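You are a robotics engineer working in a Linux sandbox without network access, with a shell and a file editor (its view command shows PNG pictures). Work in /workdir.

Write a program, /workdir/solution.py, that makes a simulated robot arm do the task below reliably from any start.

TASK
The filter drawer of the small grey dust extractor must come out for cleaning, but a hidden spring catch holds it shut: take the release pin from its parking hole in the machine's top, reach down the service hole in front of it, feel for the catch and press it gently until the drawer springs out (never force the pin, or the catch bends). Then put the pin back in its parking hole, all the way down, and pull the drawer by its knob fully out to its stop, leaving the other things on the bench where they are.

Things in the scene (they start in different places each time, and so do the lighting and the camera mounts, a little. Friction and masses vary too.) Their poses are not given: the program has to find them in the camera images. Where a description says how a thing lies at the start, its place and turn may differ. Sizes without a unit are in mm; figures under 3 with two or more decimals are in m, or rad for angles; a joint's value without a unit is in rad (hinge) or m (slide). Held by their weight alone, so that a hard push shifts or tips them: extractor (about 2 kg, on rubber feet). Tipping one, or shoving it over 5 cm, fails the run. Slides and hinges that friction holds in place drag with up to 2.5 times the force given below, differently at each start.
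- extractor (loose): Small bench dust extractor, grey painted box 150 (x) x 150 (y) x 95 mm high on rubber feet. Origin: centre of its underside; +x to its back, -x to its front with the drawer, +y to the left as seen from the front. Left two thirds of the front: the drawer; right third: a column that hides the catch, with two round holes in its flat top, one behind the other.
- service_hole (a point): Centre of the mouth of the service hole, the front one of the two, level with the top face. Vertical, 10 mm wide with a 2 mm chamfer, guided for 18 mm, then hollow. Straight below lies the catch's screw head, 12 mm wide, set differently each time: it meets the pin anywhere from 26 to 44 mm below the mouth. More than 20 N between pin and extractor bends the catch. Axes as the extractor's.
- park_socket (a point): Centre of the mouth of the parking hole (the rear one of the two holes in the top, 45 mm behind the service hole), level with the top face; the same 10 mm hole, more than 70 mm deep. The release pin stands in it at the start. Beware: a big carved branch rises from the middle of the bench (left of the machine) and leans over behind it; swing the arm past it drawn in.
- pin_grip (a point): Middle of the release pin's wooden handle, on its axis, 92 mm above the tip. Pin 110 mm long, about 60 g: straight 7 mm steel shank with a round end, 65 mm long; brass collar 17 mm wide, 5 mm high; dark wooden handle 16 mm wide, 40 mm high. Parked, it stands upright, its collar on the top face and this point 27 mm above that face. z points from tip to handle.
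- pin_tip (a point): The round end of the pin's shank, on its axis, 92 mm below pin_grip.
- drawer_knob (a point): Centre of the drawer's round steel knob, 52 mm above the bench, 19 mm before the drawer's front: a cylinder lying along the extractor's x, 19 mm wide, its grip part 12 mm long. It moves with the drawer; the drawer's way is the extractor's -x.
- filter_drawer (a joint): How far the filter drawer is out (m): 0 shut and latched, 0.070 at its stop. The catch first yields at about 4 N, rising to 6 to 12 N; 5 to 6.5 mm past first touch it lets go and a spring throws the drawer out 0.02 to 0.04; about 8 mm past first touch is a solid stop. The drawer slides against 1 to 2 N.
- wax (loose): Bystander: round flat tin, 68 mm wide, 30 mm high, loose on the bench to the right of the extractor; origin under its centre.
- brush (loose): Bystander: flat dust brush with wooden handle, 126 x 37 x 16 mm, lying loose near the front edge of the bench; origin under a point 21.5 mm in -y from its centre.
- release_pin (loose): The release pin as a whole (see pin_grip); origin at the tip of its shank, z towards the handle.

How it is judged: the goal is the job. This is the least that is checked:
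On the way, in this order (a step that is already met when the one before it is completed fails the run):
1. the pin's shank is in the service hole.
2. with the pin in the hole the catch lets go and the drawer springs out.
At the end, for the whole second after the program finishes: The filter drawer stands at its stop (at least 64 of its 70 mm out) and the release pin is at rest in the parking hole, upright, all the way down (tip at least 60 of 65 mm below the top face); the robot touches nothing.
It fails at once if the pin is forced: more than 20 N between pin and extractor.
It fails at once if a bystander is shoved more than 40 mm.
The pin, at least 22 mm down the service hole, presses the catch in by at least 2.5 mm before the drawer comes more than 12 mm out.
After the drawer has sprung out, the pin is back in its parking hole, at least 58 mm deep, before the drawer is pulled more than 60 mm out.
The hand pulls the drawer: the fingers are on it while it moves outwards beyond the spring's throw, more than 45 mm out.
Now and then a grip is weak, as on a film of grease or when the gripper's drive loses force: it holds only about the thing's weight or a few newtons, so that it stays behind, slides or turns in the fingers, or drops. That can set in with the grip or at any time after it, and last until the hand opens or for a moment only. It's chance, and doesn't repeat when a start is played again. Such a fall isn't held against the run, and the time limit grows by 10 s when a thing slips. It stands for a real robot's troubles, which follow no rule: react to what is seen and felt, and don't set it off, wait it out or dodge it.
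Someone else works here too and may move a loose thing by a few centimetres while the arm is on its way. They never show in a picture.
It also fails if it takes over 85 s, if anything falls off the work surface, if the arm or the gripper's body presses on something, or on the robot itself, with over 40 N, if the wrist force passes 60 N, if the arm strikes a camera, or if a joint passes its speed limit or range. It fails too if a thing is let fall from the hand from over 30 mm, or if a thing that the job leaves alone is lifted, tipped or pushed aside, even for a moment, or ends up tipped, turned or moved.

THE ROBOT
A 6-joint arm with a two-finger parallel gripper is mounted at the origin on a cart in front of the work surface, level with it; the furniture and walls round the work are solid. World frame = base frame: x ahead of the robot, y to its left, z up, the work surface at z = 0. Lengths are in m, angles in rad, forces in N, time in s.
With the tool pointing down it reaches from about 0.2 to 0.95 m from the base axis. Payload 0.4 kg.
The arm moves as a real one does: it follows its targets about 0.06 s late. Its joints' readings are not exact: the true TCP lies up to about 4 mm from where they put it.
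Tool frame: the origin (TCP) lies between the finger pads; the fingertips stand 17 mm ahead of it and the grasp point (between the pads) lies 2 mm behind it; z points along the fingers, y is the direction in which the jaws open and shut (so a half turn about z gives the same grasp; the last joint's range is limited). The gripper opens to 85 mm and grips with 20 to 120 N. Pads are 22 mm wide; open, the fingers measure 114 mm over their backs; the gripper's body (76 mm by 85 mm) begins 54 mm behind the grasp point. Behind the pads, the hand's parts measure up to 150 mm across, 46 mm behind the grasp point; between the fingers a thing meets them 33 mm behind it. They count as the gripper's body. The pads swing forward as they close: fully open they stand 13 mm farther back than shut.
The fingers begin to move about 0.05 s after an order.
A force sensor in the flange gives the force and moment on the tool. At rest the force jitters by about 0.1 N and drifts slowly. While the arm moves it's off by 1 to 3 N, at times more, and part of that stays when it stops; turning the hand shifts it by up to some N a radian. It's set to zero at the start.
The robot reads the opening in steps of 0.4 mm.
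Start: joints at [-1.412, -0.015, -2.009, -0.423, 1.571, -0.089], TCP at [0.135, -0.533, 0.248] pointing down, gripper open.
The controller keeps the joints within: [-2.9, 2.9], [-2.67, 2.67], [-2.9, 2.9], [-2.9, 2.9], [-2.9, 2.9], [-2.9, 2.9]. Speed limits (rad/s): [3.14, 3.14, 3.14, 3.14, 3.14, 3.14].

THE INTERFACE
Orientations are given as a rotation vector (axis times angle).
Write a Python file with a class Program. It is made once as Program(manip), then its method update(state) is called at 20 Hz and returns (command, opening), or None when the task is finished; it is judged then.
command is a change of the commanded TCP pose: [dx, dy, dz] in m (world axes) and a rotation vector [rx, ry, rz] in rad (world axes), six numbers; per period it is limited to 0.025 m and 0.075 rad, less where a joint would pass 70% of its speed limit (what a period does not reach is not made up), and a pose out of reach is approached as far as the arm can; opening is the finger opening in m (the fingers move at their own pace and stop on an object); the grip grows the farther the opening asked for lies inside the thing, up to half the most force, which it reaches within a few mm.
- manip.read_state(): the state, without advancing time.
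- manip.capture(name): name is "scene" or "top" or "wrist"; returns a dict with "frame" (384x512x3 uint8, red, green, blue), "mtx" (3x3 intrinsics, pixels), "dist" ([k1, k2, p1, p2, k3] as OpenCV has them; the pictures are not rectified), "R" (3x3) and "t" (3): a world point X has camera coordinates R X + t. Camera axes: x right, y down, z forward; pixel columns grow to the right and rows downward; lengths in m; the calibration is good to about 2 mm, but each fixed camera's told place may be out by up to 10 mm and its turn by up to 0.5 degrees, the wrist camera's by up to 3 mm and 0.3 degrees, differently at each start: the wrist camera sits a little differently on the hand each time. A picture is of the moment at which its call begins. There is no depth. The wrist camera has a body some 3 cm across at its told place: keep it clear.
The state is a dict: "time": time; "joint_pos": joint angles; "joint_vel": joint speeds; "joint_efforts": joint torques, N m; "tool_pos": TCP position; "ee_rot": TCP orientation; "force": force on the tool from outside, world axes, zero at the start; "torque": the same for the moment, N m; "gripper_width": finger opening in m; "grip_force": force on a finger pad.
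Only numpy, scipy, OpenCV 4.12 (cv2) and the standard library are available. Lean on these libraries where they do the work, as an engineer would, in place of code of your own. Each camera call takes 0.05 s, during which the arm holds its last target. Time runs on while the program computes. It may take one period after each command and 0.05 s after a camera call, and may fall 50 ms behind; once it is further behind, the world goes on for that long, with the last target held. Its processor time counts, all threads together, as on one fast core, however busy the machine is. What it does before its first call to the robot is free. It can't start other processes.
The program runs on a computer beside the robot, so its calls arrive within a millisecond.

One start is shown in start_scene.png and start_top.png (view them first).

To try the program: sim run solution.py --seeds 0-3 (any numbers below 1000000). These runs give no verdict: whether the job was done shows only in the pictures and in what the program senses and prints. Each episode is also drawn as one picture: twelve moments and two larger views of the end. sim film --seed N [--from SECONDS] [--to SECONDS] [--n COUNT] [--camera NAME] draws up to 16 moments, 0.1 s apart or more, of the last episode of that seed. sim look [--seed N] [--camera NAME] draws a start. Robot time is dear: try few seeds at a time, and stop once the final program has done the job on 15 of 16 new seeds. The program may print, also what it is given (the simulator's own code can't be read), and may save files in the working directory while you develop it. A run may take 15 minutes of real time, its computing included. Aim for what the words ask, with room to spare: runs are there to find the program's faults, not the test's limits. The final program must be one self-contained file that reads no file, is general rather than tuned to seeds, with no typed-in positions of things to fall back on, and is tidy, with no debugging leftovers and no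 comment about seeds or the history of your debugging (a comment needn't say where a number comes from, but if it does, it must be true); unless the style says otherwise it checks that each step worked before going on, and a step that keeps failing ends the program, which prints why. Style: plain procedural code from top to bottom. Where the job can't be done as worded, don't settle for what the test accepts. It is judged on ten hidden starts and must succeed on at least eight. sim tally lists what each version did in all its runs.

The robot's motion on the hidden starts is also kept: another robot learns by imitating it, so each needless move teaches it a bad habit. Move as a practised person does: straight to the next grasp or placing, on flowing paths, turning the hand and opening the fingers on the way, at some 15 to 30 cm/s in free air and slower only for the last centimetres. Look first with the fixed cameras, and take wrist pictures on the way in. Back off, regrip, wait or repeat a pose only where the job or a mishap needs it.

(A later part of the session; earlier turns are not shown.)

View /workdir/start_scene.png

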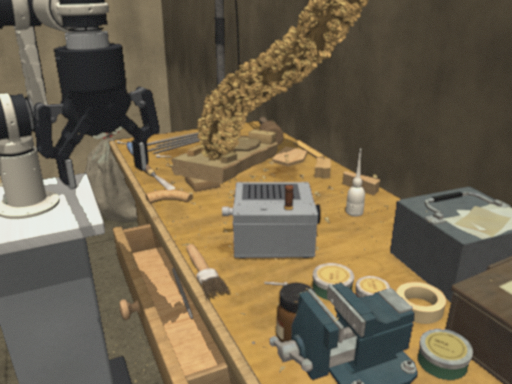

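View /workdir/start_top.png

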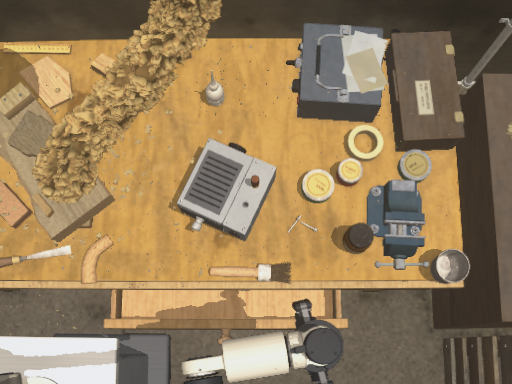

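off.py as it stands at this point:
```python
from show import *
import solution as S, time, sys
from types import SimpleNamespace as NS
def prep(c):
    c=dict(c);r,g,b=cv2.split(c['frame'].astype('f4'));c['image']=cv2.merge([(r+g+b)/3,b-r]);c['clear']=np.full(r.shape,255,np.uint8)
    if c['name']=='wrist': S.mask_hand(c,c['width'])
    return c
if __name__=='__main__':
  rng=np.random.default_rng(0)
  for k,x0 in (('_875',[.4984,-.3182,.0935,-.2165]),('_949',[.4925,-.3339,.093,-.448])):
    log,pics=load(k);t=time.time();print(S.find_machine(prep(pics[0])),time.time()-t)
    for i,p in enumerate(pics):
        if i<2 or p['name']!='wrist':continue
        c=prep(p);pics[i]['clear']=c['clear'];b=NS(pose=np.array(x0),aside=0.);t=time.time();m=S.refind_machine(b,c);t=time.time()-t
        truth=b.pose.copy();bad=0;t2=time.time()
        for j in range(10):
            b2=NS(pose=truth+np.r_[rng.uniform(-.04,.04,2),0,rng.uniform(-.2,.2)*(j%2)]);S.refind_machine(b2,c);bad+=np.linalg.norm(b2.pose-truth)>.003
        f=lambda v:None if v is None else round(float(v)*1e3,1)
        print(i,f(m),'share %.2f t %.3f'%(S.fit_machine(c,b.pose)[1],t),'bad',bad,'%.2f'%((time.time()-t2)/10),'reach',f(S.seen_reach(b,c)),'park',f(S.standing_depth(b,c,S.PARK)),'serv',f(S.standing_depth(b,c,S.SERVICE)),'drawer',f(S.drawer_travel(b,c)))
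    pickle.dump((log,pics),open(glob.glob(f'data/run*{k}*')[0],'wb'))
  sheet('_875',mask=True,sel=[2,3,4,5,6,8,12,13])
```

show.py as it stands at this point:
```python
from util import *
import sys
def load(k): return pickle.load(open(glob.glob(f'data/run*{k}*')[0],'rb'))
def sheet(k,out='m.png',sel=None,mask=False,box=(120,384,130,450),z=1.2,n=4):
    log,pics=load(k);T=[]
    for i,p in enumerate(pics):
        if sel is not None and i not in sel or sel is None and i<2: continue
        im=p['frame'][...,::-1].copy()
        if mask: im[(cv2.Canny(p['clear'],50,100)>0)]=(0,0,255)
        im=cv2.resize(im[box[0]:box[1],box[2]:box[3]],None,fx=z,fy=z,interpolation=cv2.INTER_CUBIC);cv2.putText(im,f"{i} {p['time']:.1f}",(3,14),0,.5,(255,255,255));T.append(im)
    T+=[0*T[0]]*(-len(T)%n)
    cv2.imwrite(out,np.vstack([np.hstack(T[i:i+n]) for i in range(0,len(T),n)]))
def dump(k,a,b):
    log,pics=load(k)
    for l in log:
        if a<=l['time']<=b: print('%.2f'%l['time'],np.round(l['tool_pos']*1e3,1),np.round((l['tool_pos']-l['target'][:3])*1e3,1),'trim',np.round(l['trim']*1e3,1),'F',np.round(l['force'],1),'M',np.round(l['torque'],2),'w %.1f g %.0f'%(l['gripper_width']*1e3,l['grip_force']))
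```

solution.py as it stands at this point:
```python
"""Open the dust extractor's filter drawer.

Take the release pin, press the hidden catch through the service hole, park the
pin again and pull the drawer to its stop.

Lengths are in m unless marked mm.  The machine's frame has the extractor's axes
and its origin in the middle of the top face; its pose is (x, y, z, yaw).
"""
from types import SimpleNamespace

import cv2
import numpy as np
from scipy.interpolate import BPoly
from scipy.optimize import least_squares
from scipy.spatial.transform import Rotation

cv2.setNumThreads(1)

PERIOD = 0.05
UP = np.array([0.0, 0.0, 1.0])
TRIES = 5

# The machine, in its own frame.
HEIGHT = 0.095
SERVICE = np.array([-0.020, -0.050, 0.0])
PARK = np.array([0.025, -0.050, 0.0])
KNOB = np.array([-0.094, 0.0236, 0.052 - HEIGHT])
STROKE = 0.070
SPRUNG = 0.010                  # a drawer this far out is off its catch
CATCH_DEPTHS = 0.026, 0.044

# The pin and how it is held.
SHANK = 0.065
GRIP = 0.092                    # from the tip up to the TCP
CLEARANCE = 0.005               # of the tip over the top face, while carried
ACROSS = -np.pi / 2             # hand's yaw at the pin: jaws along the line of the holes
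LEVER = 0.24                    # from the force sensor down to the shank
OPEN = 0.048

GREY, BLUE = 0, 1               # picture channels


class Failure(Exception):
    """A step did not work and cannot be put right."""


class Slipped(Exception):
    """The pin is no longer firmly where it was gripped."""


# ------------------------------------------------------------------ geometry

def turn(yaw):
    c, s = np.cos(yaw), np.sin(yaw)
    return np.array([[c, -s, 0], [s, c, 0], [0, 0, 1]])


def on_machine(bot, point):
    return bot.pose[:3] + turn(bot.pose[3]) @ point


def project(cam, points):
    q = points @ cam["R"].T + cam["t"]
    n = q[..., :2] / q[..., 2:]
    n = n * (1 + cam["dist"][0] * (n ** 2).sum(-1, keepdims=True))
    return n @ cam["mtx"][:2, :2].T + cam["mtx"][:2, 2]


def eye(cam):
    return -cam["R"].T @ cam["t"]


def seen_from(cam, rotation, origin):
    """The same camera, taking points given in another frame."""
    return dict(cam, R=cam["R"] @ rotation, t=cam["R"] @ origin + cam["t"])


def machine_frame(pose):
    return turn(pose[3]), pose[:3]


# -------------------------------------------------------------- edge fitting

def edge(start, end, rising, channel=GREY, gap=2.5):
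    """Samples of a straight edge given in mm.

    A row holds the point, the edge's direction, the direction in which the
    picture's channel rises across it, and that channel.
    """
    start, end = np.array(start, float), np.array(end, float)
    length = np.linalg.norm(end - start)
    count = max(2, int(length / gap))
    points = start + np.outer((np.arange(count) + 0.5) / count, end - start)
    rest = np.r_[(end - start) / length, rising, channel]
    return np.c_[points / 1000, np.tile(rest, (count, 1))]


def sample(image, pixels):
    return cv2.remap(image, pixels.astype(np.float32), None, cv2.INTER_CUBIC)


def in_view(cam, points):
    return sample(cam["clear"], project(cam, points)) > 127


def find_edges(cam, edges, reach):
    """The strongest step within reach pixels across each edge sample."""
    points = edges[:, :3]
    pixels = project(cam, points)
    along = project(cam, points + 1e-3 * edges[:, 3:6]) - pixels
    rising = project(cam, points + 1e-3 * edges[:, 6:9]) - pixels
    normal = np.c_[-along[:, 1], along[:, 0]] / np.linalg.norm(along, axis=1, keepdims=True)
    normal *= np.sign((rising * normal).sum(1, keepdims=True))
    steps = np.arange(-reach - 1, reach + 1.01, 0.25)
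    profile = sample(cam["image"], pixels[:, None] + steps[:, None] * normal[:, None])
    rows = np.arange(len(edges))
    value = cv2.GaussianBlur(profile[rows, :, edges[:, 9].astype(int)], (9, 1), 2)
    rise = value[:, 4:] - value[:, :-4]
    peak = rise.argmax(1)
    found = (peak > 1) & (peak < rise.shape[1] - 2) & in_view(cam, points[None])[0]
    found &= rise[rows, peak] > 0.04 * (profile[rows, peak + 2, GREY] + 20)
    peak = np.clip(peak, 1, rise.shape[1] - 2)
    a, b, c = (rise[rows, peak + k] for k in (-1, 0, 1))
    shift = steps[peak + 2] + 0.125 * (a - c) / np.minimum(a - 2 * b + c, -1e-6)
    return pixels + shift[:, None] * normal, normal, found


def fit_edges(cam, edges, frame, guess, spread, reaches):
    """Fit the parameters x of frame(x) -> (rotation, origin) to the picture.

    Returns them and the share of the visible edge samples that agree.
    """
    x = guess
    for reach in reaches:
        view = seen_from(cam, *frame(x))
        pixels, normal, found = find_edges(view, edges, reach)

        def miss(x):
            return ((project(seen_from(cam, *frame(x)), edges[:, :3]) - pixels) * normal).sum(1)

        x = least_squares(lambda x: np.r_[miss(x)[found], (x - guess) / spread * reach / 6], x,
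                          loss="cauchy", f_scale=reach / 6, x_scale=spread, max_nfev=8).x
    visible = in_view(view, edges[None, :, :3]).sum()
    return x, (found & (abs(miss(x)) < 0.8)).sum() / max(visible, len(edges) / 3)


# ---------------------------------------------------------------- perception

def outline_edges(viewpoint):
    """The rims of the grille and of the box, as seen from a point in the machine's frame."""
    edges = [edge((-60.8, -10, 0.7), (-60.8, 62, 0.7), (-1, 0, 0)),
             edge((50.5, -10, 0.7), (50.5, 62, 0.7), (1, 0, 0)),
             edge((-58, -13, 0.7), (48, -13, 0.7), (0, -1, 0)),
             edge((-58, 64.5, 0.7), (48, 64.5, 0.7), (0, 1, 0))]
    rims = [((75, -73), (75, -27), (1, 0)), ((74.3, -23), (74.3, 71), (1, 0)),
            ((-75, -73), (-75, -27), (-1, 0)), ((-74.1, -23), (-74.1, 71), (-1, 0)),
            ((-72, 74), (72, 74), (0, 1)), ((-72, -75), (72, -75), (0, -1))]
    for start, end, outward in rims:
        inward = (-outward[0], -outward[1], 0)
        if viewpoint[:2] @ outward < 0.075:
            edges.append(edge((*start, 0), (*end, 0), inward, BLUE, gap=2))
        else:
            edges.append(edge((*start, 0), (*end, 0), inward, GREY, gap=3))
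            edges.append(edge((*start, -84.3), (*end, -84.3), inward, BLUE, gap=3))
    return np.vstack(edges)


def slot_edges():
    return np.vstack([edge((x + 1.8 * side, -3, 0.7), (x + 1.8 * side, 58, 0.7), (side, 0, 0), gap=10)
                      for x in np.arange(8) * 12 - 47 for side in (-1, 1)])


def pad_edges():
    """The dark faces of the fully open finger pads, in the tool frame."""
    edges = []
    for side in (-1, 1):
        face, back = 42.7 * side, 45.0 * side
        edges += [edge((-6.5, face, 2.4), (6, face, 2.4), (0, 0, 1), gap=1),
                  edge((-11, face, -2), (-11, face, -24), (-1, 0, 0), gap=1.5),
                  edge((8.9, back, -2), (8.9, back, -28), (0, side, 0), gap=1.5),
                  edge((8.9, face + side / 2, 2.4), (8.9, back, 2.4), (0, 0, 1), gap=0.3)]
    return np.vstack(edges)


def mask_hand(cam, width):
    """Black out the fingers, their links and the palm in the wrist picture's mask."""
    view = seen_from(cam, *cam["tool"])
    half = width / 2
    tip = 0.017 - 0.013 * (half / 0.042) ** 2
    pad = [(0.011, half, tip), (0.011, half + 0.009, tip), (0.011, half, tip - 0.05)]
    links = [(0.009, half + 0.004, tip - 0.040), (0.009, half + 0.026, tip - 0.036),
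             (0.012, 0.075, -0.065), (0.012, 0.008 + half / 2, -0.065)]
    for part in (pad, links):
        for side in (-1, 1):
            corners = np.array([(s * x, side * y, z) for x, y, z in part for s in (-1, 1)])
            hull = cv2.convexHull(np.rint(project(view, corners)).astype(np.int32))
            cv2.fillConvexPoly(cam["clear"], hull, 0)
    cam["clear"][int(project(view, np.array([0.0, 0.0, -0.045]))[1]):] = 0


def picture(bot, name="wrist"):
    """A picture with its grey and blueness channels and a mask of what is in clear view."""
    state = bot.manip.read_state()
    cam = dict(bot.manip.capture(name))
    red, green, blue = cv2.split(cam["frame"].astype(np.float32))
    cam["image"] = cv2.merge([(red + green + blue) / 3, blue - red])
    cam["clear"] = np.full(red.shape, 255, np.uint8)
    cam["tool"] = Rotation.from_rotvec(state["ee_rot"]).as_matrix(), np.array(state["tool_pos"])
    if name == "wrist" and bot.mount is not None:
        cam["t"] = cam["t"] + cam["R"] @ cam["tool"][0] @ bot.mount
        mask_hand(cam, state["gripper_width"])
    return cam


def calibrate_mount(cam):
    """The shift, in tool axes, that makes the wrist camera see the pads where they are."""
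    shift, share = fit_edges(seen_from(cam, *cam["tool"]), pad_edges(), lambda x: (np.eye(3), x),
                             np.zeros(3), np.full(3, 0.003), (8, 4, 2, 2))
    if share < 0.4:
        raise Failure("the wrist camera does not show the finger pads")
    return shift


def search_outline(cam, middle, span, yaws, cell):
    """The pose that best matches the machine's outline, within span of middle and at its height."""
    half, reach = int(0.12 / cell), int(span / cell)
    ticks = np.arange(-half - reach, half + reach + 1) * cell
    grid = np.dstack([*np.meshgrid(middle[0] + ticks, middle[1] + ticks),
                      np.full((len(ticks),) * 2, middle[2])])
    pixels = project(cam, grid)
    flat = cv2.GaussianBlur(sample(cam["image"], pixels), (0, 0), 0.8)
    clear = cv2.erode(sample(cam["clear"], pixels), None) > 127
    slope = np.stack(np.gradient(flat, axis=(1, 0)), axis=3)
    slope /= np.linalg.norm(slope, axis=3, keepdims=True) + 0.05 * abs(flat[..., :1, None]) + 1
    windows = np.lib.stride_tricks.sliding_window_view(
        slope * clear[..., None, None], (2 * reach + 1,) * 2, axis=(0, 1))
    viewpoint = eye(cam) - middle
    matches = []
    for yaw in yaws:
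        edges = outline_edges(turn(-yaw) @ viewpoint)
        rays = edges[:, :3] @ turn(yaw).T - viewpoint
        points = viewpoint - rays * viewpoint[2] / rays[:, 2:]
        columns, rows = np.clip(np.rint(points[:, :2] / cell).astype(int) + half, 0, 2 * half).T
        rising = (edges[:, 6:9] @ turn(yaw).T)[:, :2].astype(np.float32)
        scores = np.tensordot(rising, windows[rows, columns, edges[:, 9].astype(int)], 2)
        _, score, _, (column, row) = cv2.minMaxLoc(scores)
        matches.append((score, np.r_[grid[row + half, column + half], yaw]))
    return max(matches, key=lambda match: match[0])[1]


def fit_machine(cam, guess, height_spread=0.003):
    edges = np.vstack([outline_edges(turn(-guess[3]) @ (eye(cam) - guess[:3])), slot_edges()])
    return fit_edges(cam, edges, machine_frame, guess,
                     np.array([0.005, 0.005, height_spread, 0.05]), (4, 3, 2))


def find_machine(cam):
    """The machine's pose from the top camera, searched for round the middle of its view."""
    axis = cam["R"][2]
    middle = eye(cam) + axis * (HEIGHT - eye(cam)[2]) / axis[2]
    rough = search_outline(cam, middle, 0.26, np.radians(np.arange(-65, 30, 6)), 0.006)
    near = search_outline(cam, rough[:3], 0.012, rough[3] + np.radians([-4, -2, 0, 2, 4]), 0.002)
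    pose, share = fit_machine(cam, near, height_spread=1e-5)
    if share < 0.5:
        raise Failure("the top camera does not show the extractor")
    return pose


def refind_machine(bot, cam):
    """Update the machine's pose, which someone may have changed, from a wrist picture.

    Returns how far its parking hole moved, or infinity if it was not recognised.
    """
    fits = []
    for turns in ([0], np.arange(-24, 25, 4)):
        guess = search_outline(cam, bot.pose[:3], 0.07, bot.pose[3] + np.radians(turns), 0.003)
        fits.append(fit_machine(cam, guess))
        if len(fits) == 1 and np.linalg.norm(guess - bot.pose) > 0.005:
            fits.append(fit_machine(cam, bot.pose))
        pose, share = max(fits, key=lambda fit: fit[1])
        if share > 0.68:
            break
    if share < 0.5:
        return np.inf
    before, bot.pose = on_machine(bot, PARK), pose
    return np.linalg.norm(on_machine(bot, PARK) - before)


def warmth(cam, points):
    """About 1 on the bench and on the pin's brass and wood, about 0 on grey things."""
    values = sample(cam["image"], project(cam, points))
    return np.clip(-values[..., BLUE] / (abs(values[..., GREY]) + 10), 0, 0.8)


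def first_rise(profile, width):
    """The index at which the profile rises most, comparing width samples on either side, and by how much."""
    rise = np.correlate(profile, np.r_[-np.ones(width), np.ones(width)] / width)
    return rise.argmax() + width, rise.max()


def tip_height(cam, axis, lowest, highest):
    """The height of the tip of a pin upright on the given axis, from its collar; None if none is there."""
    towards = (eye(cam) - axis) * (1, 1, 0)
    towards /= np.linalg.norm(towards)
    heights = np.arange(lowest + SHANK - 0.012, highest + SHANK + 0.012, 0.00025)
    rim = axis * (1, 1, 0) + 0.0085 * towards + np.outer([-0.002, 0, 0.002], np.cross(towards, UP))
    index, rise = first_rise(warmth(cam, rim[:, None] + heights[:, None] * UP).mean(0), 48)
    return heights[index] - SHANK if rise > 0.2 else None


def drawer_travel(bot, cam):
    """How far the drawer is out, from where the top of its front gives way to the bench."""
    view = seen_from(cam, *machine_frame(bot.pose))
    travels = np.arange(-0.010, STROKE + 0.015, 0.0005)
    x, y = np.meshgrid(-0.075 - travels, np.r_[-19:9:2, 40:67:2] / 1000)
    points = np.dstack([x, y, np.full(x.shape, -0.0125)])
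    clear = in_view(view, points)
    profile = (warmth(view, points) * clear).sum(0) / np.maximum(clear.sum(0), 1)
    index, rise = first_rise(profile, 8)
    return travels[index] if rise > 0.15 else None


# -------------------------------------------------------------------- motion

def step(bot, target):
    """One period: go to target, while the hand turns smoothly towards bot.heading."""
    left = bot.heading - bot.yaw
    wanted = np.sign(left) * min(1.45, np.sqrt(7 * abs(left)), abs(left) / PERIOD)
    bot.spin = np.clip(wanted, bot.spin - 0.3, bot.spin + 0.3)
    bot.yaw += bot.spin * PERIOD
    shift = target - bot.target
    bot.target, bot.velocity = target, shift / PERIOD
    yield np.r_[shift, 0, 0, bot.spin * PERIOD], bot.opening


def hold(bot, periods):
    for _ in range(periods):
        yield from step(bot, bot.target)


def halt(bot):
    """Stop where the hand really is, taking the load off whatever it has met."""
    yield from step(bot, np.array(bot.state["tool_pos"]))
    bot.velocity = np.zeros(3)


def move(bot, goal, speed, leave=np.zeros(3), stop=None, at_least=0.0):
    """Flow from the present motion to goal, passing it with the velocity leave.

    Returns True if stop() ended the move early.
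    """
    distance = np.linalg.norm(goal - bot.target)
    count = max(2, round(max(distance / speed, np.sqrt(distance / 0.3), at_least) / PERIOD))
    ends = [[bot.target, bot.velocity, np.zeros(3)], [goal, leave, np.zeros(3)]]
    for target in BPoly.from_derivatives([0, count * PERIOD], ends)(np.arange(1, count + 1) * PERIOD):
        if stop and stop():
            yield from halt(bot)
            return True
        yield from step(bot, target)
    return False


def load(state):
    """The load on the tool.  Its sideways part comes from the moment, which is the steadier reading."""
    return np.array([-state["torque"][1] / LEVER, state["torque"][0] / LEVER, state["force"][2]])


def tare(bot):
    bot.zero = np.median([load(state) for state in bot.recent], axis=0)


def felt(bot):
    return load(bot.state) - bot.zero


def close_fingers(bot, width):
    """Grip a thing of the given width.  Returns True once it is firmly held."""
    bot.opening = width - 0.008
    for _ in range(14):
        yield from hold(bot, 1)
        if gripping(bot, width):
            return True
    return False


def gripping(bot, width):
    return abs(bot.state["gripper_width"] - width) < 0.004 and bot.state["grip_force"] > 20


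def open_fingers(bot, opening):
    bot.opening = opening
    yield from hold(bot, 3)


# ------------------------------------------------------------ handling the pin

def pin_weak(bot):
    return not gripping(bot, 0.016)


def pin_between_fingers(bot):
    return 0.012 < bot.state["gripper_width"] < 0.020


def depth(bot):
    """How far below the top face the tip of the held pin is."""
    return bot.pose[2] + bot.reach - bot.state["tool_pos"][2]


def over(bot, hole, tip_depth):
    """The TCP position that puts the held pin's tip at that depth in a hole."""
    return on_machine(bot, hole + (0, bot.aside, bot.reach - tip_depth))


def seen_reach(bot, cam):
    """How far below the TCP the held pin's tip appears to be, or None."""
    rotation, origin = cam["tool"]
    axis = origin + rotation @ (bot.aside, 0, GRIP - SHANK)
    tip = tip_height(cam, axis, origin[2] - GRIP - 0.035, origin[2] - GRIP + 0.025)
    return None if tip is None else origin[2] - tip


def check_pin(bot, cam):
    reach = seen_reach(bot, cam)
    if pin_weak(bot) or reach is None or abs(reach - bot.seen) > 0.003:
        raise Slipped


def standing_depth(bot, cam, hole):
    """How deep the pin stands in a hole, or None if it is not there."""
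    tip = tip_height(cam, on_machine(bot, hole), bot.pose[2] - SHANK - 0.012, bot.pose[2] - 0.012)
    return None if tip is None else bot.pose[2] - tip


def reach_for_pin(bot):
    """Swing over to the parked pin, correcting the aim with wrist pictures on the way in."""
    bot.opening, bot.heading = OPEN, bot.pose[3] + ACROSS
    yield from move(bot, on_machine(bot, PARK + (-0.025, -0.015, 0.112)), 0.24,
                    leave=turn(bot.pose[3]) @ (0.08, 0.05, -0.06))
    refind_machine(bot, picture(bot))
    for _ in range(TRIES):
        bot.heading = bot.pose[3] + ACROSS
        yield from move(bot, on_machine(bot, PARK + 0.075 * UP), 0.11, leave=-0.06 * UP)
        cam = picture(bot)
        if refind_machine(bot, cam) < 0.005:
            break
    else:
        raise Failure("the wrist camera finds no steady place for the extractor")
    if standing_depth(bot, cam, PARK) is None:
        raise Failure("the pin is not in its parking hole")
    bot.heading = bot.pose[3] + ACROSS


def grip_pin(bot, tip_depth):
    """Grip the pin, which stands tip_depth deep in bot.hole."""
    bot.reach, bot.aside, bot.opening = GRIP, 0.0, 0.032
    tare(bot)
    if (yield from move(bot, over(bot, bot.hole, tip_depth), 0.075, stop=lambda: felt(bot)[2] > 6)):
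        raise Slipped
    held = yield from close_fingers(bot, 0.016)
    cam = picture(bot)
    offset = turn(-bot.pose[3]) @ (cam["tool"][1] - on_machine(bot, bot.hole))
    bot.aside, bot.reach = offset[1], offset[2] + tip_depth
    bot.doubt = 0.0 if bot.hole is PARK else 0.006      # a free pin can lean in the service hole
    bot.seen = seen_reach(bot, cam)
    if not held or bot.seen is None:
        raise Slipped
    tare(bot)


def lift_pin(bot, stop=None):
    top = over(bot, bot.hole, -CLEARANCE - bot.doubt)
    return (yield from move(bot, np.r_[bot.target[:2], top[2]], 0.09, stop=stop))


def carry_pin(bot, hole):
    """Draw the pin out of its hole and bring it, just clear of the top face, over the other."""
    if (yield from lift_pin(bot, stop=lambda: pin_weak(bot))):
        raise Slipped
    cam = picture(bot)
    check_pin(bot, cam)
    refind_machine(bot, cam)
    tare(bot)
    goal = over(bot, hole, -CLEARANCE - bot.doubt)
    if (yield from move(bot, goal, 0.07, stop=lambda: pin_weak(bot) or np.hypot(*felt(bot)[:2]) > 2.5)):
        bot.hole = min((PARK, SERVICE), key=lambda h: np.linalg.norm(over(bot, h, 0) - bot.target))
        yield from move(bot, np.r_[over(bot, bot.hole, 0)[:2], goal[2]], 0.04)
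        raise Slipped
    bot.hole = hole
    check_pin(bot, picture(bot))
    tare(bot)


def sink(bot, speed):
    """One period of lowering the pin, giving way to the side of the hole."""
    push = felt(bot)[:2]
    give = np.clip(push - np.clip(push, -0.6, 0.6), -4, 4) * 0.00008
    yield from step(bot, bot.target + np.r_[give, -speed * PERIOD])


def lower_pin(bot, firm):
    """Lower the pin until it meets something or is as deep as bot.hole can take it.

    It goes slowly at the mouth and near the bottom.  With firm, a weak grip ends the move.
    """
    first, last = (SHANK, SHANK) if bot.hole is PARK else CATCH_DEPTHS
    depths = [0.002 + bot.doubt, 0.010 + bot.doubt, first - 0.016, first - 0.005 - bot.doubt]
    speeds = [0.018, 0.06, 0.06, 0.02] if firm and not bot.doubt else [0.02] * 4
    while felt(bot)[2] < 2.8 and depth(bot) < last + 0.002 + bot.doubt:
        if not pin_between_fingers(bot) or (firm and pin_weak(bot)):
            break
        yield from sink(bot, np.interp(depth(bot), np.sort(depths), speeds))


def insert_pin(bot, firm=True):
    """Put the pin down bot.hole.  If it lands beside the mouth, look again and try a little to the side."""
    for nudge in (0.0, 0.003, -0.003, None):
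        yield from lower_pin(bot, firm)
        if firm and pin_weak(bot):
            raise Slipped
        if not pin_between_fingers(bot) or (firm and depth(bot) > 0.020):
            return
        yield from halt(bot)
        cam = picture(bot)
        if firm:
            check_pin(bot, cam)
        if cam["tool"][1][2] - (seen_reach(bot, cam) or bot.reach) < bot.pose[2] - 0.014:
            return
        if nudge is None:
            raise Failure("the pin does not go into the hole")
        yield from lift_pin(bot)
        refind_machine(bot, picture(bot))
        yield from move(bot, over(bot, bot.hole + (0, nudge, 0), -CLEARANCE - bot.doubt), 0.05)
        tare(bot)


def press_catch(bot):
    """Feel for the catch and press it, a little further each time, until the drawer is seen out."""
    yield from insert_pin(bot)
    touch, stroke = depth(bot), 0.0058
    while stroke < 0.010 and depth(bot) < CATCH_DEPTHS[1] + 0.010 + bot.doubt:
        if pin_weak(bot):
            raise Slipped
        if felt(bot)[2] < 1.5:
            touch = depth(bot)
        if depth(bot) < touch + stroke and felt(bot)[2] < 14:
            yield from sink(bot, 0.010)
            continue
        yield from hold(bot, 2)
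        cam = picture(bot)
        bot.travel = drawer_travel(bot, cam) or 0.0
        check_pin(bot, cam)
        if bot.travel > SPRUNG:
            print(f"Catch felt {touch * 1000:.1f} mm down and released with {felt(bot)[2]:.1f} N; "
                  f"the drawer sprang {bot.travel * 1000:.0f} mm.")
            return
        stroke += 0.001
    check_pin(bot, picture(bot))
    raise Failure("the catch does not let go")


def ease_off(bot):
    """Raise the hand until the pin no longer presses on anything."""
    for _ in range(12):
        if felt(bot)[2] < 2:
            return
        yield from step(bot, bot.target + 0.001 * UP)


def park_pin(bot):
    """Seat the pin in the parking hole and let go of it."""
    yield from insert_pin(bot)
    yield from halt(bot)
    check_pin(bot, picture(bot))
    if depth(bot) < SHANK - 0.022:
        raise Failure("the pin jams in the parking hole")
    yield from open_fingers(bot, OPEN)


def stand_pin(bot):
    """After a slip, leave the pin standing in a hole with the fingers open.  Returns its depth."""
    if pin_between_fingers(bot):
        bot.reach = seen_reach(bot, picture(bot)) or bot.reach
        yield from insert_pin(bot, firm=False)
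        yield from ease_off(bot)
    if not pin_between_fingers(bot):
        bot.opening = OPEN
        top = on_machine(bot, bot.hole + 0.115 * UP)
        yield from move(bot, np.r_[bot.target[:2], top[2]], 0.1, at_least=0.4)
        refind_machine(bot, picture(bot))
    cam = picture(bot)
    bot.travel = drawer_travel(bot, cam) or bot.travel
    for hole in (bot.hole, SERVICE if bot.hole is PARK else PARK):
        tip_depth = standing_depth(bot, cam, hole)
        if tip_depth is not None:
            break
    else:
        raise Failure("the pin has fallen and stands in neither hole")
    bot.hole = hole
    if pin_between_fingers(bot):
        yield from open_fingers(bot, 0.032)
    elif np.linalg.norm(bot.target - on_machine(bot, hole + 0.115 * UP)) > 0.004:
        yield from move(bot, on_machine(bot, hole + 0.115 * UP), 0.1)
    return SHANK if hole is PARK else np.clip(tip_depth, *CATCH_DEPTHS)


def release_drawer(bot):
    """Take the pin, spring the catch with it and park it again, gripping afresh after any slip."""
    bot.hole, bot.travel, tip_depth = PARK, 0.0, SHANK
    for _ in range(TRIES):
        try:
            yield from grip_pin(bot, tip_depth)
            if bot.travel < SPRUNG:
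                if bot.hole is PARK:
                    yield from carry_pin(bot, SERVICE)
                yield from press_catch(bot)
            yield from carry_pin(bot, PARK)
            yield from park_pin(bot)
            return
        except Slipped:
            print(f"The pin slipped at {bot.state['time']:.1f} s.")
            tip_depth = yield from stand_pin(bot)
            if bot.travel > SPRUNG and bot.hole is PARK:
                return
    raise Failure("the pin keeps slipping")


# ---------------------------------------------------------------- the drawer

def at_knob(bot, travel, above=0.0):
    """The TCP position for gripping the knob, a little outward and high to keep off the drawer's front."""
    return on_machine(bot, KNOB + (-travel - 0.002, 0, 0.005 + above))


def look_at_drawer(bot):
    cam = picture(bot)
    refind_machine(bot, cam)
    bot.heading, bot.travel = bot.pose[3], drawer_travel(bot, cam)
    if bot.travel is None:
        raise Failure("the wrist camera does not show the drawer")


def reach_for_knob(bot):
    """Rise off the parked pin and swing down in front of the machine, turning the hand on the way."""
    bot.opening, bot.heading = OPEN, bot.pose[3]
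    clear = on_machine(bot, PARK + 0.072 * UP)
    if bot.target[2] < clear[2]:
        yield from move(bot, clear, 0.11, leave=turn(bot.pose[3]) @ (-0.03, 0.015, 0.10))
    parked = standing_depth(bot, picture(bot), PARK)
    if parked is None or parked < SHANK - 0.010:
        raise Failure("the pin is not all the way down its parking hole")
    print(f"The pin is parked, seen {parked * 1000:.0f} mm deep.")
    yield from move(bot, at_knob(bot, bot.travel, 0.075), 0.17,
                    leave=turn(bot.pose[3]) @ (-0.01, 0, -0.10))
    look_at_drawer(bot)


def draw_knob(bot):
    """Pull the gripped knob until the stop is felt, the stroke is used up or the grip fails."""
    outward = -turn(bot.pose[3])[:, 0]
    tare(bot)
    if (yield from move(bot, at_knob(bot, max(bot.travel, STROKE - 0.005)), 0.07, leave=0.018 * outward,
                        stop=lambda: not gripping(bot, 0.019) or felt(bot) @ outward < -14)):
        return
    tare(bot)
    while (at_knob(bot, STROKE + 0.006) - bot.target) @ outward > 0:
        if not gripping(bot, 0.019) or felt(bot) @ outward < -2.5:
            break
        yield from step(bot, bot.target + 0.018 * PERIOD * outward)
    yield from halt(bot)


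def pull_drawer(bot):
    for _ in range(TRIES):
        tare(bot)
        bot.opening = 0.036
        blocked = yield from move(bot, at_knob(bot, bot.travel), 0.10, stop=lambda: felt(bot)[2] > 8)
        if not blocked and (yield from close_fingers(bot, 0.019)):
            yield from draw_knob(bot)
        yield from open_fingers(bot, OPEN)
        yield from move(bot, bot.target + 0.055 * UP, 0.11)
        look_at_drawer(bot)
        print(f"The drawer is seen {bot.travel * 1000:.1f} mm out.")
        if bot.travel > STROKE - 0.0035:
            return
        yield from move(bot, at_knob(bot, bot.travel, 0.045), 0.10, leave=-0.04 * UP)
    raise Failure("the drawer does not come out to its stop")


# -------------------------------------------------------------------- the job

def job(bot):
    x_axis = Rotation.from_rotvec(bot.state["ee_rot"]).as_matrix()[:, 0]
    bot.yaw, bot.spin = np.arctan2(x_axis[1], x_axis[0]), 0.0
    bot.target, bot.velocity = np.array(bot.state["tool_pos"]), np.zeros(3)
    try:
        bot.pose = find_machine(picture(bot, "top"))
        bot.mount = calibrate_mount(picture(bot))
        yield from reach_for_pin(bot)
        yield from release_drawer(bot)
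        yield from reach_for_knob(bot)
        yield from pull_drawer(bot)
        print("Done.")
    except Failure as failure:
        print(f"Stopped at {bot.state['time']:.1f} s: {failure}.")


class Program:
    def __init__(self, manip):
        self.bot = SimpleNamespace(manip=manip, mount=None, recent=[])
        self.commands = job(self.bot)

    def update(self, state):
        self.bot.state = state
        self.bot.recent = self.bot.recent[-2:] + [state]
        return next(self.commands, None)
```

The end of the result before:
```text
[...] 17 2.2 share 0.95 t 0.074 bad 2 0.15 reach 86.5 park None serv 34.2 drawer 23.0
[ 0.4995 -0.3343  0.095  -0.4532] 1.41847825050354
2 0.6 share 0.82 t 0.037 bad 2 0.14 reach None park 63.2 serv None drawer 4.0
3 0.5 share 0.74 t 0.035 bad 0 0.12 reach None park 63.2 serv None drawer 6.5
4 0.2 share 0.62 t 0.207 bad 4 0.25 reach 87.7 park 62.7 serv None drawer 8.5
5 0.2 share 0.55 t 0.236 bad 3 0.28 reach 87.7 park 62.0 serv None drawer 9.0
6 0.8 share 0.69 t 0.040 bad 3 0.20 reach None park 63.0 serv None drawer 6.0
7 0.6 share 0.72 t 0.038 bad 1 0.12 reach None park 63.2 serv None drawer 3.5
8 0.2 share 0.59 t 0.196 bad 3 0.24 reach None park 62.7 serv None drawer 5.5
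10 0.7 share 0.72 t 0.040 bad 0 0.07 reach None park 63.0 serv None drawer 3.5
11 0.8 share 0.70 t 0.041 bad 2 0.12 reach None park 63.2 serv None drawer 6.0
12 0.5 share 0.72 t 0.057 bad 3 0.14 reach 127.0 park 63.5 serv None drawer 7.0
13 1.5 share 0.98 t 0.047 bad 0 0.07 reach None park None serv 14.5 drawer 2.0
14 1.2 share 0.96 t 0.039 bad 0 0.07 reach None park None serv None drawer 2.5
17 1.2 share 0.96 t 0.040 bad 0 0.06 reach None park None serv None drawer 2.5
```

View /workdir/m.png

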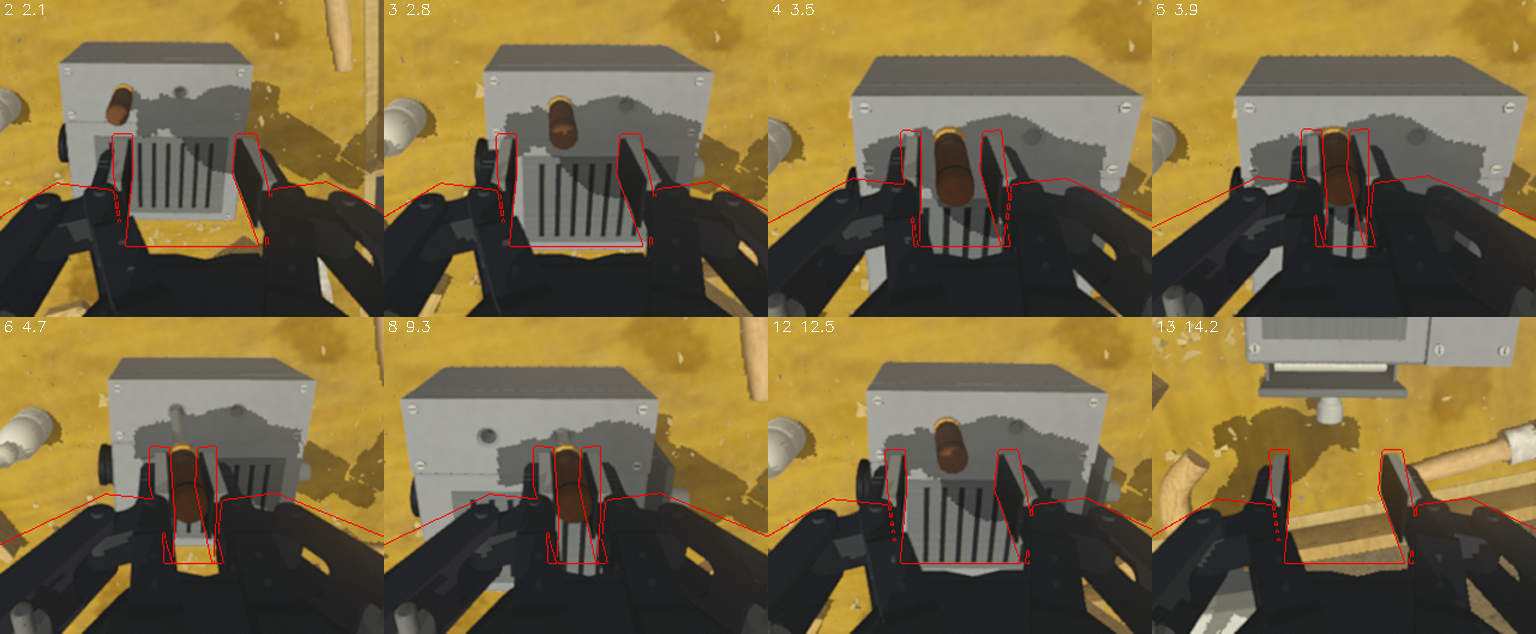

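```bash
cd /workdir; python3 - <<'E'
s=open('solution.py').read()
s=s.replace("""    pad = [(0.011, half, tip), (0.011, half + 0.009, tip), (0.011, half, tip - 0.05)]
""","""    pad = [(0.011, half, tip), (0.011, half + 0.009, tip), (0.007, half + 0.017, tip - 0.006),
           (0.007, half + 0.018, tip - 0.04), (0.009, half, tip - 0.05)]
""")
a=s.index('def search_outline');b=s.index('def fit_machine')
s=s[:a]+'''def search_outline(cam, middle, span, yaws, cell, count=1):
    """The count poses that best match the machine's outline, within span of middle and at its height."""
    half, reach = int(0.12 / cell), int(span / cell)
    ticks = np.arange(-half - reach, half + reach + 1) * cell
    grid = np.dstack([*np.meshgrid(middle[0] + ticks, middle[1] + ticks),
                      np.full((len(ticks),) * 2, middle[2])])
    pixels = project(cam, grid)
    flat = np.array(cv2.split(cv2.GaussianBlur(sample(cam["image"], pixels), (0, 0), 0.8)))
    slope = np.array(np.gradient(flat, axis=(2, 1)))
    slope /= np.linalg.norm(slope, axis=0) + 0.05 * abs(flat[GREY]) + 1
    slope *= cv2.erode(sample(cam["clear"], pixels), None) > 127
    viewpoint, size = eye(cam) - middle, 2 * reach + 1
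    scores = np.zeros((len(yaws), size, size), np.float32)
    for score, yaw in zip(scores, yaws):
        edges = outline_edges(turn(-yaw) @ viewpoint)[::2]
        rays = edges[:, :3] @ turn(yaw).T - viewpoint
        points = viewpoint - rays * viewpoint[2] / rays[:, 2:]
        cells = np.clip(np.rint(points[:, :2] / cell).astype(int) + half, 0, 2 * half)
        rising = (edges[:, 6:9] @ turn(yaw).T).tolist()
        for (column, row), (x, y, _), channel in zip(cells, rising, edges[:, 9].astype(int)):
            window = slope[:, channel, row:row + size, column:column + size]
            score += x * window[0] + y * window[1]
    poses = []
    for _ in range(count):
        index, row, column = np.unravel_index(scores.argmax(), scores.shape)
        poses.append(np.r_[grid[row + half, column + half], yaws[index]])
        scores[:, max(row - 2, 0):row + 3, max(column - 2, 0):column + 3] = -np.inf
    return poses


'''+s[b:]
s=s.replace("rough = search_outline(cam, middle, 0.26","rough, = search_outline(cam, middle, 0.26").replace("near = search_outline","near, = search_outline")
a=s.index('    fits = []');b=s.index('    if share < 0.5:\n        return np.inf')
s=s[:a]+'''    guess, = search_outline(cam, bot.pose[:3], 0.07, bot.pose[3:], 0.003)
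    pose, share = fit_machine(cam, guess)
    if share < 0.6 or np.linalg.norm(pose - bot.pose) > 0.02 and share < 0.75:
        yaws = bot.pose[3] + np.radians(np.arange(-24, 25, 4))
        guesses = [bot.pose, pose, *search_outline(cam, bot.pose[:3], 0.07, yaws, 0.003, count=3)]
        pose, share = max((fit_machine(cam, guess) for guess in guesses), key=lambda fit: fit[1])
'''+s[b:]
s=s.replace("SPRUNG = 0.010 ","SPRUNG = 0.014 ")
open('solution.py','w').write(s)
s=open('off.py').read()
s=s.replace("S.refind_machine(b2,c);bad+=np.linalg.norm(b2.pose-truth)>.003","m2=S.refind_machine(b2,c);e=np.linalg.norm(b2.pose-truth)>.003;bad+=e\n            if e:print('    ',m2,(b2.pose-truth)*1e3,S.fit_machine(c,b2.pose)[1])")
open('off.py','w').write(s)
E
python3 off.py
```

```text
[ 0.4912 -0.3065  0.095  -0.2135] 0.18143630027770996
2 0.2 share 0.93 t 0.033 bad 0 0.07 reach None park 63.7 serv None drawer 3.5
3 0.2 share 0.95 t 0.034 bad 0 0.07 reach 95.0 park 64.0 serv None drawer 6.5
4 0.4 share 0.90 t 0.033 bad 0 0.07 reach 91.7 park 64.2 serv None drawer 8.5
5 0.4 share 0.83 t 0.027 bad 0 0.10 reach 92.0 park 64.7 serv None drawer 8.5
6 0.1 share 0.82 t 0.024 bad 0 0.03 reach 92.7 park None serv None drawer 6.0
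7 0.2 share 0.85 t 0.030 bad 0 0.03 reach 92.7 park None serv None drawer 3.0
8 0.2 share 0.79 t 0.029 bad 0 0.04 reach 92.7 park None serv 42.2 drawer 21.5
10 1.6 share 0.78 t 0.034 bad 0 0.09 reach 92.7 park None serv None drawer 23.0
11 1.4 share 0.73 t 0.033 bad 0 0.19 reach 92.7 park None serv None drawer 23.0
12 1.4 share 0.88 t 0.036 bad 0 0.11 reach 127.0 park 64.2 serv None drawer 23.0
13 2.4 share 0.98 t 0.029 bad 0 0.07 reach 117.0 park None serv 13.0 drawer 23.0
14 2.2 share 0.95 t 0.030 bad 0 0.09 reach 88.7 park None serv 34.0 drawer 23.0
     0.02782368135666891 [ 0.5672  2.7838 -0.5102 -1.1921] 0.5328467153284672
17 2.2 share 0.95 t 0.033 bad 1 0.11 reach 86.5 park None serv 34.2 drawer 23.0
[ 0.4995 -0.3343  0.095  -0.4532] 0.14215660095214844
2 0.6 share 0.85 t 0.036 bad 0 0.10 reach None park 63.2 serv None drawer 4.5
3 0.5 share 0.80 t 0.032 bad 0 0.08 reach None park 63.2 serv None drawer 6.5
     inf [16.9296 27.5289  0.      0.    ] 0.11029411764705882
     inf [  30.1546   31.5783    0.     -180.6938] 0.08272058823529412
     inf [   8.5354  -24.6729    0.     -152.9434] 0.0787037037037037
4 0.2 share 0.62 t 0.031 bad 3 0.24 reach 87.7 park 62.7 serv None drawer 8.5
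     inf [ 30.0183  35.3365   0.     -95.2544] 0.0661764705882353
     inf [ 37.7305  31.8159   0.     184.266 ] 0.022058823529411763
5 0.2 share 0.55 t 0.203 bad 2 0.22 reach 87.7 park 62.0 serv None drawer 9.0
     inf [-28.5598 -38.901    0.       0.    ] 0.04047619047619048
6 0.9 share 0.71 t 0.041 bad 1 0.20 reach None park 63.0 serv None drawer 6.0
7 0.6 share 0.74 t 0.034 bad 0 0.22 reach None park 63.2 serv None drawer 3.5
     inf [-11.5275 -22.1767   0.     -87.2688] 0.2850877192982456
8 0.2 share 0.61 t 0.034 bad 1 0.20 reach None park 62.7 serv None drawer 5.5
10 0.7 share 0.75 t 0.032 bad 0 0.26 reach None park 63.0 serv None drawer 3.5
     inf [28.1189 31.1237  0.      0.    ] 0.09926470588235294
11 0.9 share 0.71 t 0.056 bad 1 0.20 reach None park 63.0 serv None drawer 6.0
     inf [ -6.4065  36.9809   0.     -16.4558] 0.26595744680851063
     inf [-28.0632 -33.0044   0.       0.    ] 0.12740384615384615
     inf [28.833  31.229   0.      4.0356] 0.2222222222222222
12 0.5 share 0.76 t 0.033 bad 3 0.12 reach 127.0 park 63.5 serv None drawer 7.0
13 1.5 share 0.98 t 0.032 bad 0 0.05 reach None park None serv 14.5 drawer 2.0
14 1.2 share 0.96 t 0.037 bad 0 0.03 reach None park None serv None drawer 2.5
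17 1.2 share 0.96 t 0.031 bad 0 0.03 reach None park None serv None drawer 2.5
```

```bash
cd /workdir; python3 - <<'E'
s=open('solution.py').read()
s=s.replace("""        if refind_machine(bot, cam) < 0.005:
            break
""","""        moved = refind_machine(bot, cam)
        if moved < 0.005:
            break
        if moved == np.inf:
            yield from move(bot, on_machine(bot, PARK + (0, 0.02, 0.16)), 0.15)
            refind_machine(bot, picture(bot))
""")
open('solution.py','w').write(s)
E
cat > dbg.py <<'E'

import pickle as _pk, time as _tm
np.set_printoptions(precision=2, suppress=True, linewidth=150)
_P, _picture, _pics, _log, _refind = Program, picture, [], [], refind_machine
def picture(bot, name='wrist'):
    c = _picture(bot, name)
    _pics.append(dict({k: v for k, v in c.items() if k != 'image'}, name=name, time=bot.state['time'], width=bot.state['gripper_width'], pose=getattr(bot,'pose',None)))
    return c
def refind_machine(bot, cam):
    m = _refind(bot, cam)
    print('   t %.1f refind %.1f' % (bot.state['time'], m * 1e3), bot.pose * [1e3, 1e3, 1e3, 57.3])
    return m
class Program(_P):
    def update(self, state):
        t0 = _tm.process_time()
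        out = super().update(state)
        b = self.bot
        _log.append(dict(state, target=b.target.copy(), opening=b.opening, cpu=_tm.process_time() - t0, felt=felt(b) if hasattr(b, 'zero') else np.zeros(3), depth=depth(b) if hasattr(b, 'reach') else 0))
        if out is None:
            picture(self.bot, 'scene'); picture(self.bot, 'top')
            f = '/workdir/data/run_%d_%03d.pkl' % (_tm.time(), _pics[0]['t'][0] * 1e5 % 1000)
            _pk.dump((_log, _pics), open(f, 'wb')); print(f, 'max cpu', np.sort([l['cpu'] for l in _log])[-4:])
        return out
E
sed -i "s/'trim',np.round(l\['trim'\]\*1e3,1),'F',np.round(l\['force'\],1),'M',np.round(l\['torque'\],2)/'d %.1f'%(l['depth']*1e3),'F',np.round(l['felt'],1)/" show.py
cat >> show.py <<'E'
def plot(ks,out='m.png'):
    rows=[]
    for k in ks:
        log,pics=load(k);t=np.array([l['time'] for l in log]);W=1500;im=np.full((330,W,3),255,'u1');X=t/t[-1]*(W-1)
        P=np.array([l['tool_pos'] for l in log]);v=np.r_[0,np.linalg.norm(np.diff(P,axis=0),axis=1)/np.diff(t)]
        for s in range(int(t[-1])+1): x=int(s/t[-1]*W);cv2.line(im,(x,0),(x,330),(225,)*3);cv2.putText(im,str(s),(x,10),0,.35,(0,0,0))
        for f in(-5,0,5,10):cv2.line(im,(0,130-8*f),(W,130-8*f),(215,)*3)
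        for j,c in enumerate([(0,0,255),(0,160,0),(255,0,0)]): cv2.polylines(im,[np.c_[X,130-8*np.array([l['felt'][j] for l in log])].astype('i4')],0,c)
        cv2.polylines(im,[np.c_[X,325-v*330].astype('i4')],0,(0,0,0));cv2.polylines(im,[np.c_[X,325-(P[:,2]-.04)*650].astype('i4')],0,(200,0,200))
        cv2.polylines(im,[np.c_[X,325-np.array([l['grip_force'] for l in log])].astype('i4')],0,(0,160,220))
        for p in pics: cv2.circle(im,(int(p['time']/t[-1]*W),326),3,(0,0,255),-1)
        cv2.putText(im,k,(20,30),0,.6,(0,0,0));rows.append(im)
    cv2.imwrite(out,np.vstack(rows))
E
cat solution.py dbg.py > dev.py; sim run dev.py --seeds 0-2
```

```text
seed 0: ran (16.35 s, 0.05 s of it while the program computed)
  peaks (forces smoothed over 0.04 s; joint_speed as a share of its limit): {'wrist_N': 10.47, 'joint_speed': 0.58}
  printed:
       t 1.7 refind 6.6 [ 492.78 -334.1    93.5   -25.65]
       t 2.1 refind 0.2 [ 492.87 -333.95   93.42  -25.65]
       t 3.9 refind 0.4 [ 493.02 -334.24   93.7   -25.82]
    Catch felt 34.7 mm down and released with 8.1 N; the drawer sprang 16 mm.
       t 7.8 refind 0.8 [ 492.3  -333.72   93.49  -25.71]
    The pin is parked, seen 63 mm deep.
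       t 12.2 refind 1.4 [ 491.39 -332.69   93.5   -25.81]
       t 14.9 refind 0.9 [ 490.44 -332.43   93.41  -25.69]
    The drawer is seen 70.0 mm out.
    Done.
    /workdir/data/run_1799219071_493.pkl max cpu [0.04 0.05 0.21 0.49]
seed 1: ran (17.55 s)
  peaks (forces smoothed over 0.04 s; joint_speed as a share of its limit): {'wrist_N': 9.45, 'joint_speed': 0.51}
  printed:
       t 1.7 refind 13.8 [ 498.22 -318.28   93.32  -12.36]
       t 2.2 refind 0.2 [ 498.5  -318.2    93.37  -12.48]
    The pin slipped at 3.4 s.
       t 5.0 refind 0.2 [ 498.49 -318.28   93.53  -12.4 ]
    Catch felt 34.6 mm down and released with 8.6 N; the drawer sprang 19 mm.
       t 9.0 refind 0.2 [ 498.29 -318.27   93.37  -12.33]
    The pin is parked, seen 65 mm deep.
       t 13.3 refind 0.8 [ 497.48 -318.35   93.48  -12.35]
       t 16.1 refind 0.6 [ 496.65 -318.2    93.45  -12.  ]
    The drawer is seen 70.5 mm out.
    Done.
    /workdir/data/run_1799219082_754.pkl max cpu [0.04 0.07 0.14 0.29]
seed 2: ran (20.6 s)
  peaks (forces smoothed over 0.04 s; joint_speed as a share of its limit): {'wrist_N': 9.99, 'joint_speed': 0.6}
  printed:
       t 1.5 refind 10.9 [ 453.69 -340.04   93.54  -24.98]
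       t 1.9 refind 0.2 [ 453.69 -339.92   93.41  -24.94]
       t 3.7 refind 1.0 [ 453.65 -340.1    94.35  -25.1 ]
    The pin slipped at 7.1 s.
    Catch felt 37.1 mm down and released with 8.1 N; the drawer sprang 16 mm.
       t 10.2 refind 0.8 [ 452.8  -339.78   93.96  -24.92]
    The pin is parked, seen 64 mm deep.
       t 16.4 refind 0.1 [ 452.8  -339.69   93.86  -24.86]
       t 19.1 refind 0.7 [ 452.22 -339.69   94.41  -24.71]
    The drawer is seen 70.0 mm out.
    Done.
    /workdir/data/run_1799219107_424.pkl max cpu [0.06 0.07 0.08 0.27]
seed 0 drawn, picture: /workdir/pics/film_9_0.png
seed 1 drawn, picture: /workdir/pics/film_9_1.png
seed 2 drawn, picture: /workdir/pics/film_9_2.png
3 run
```

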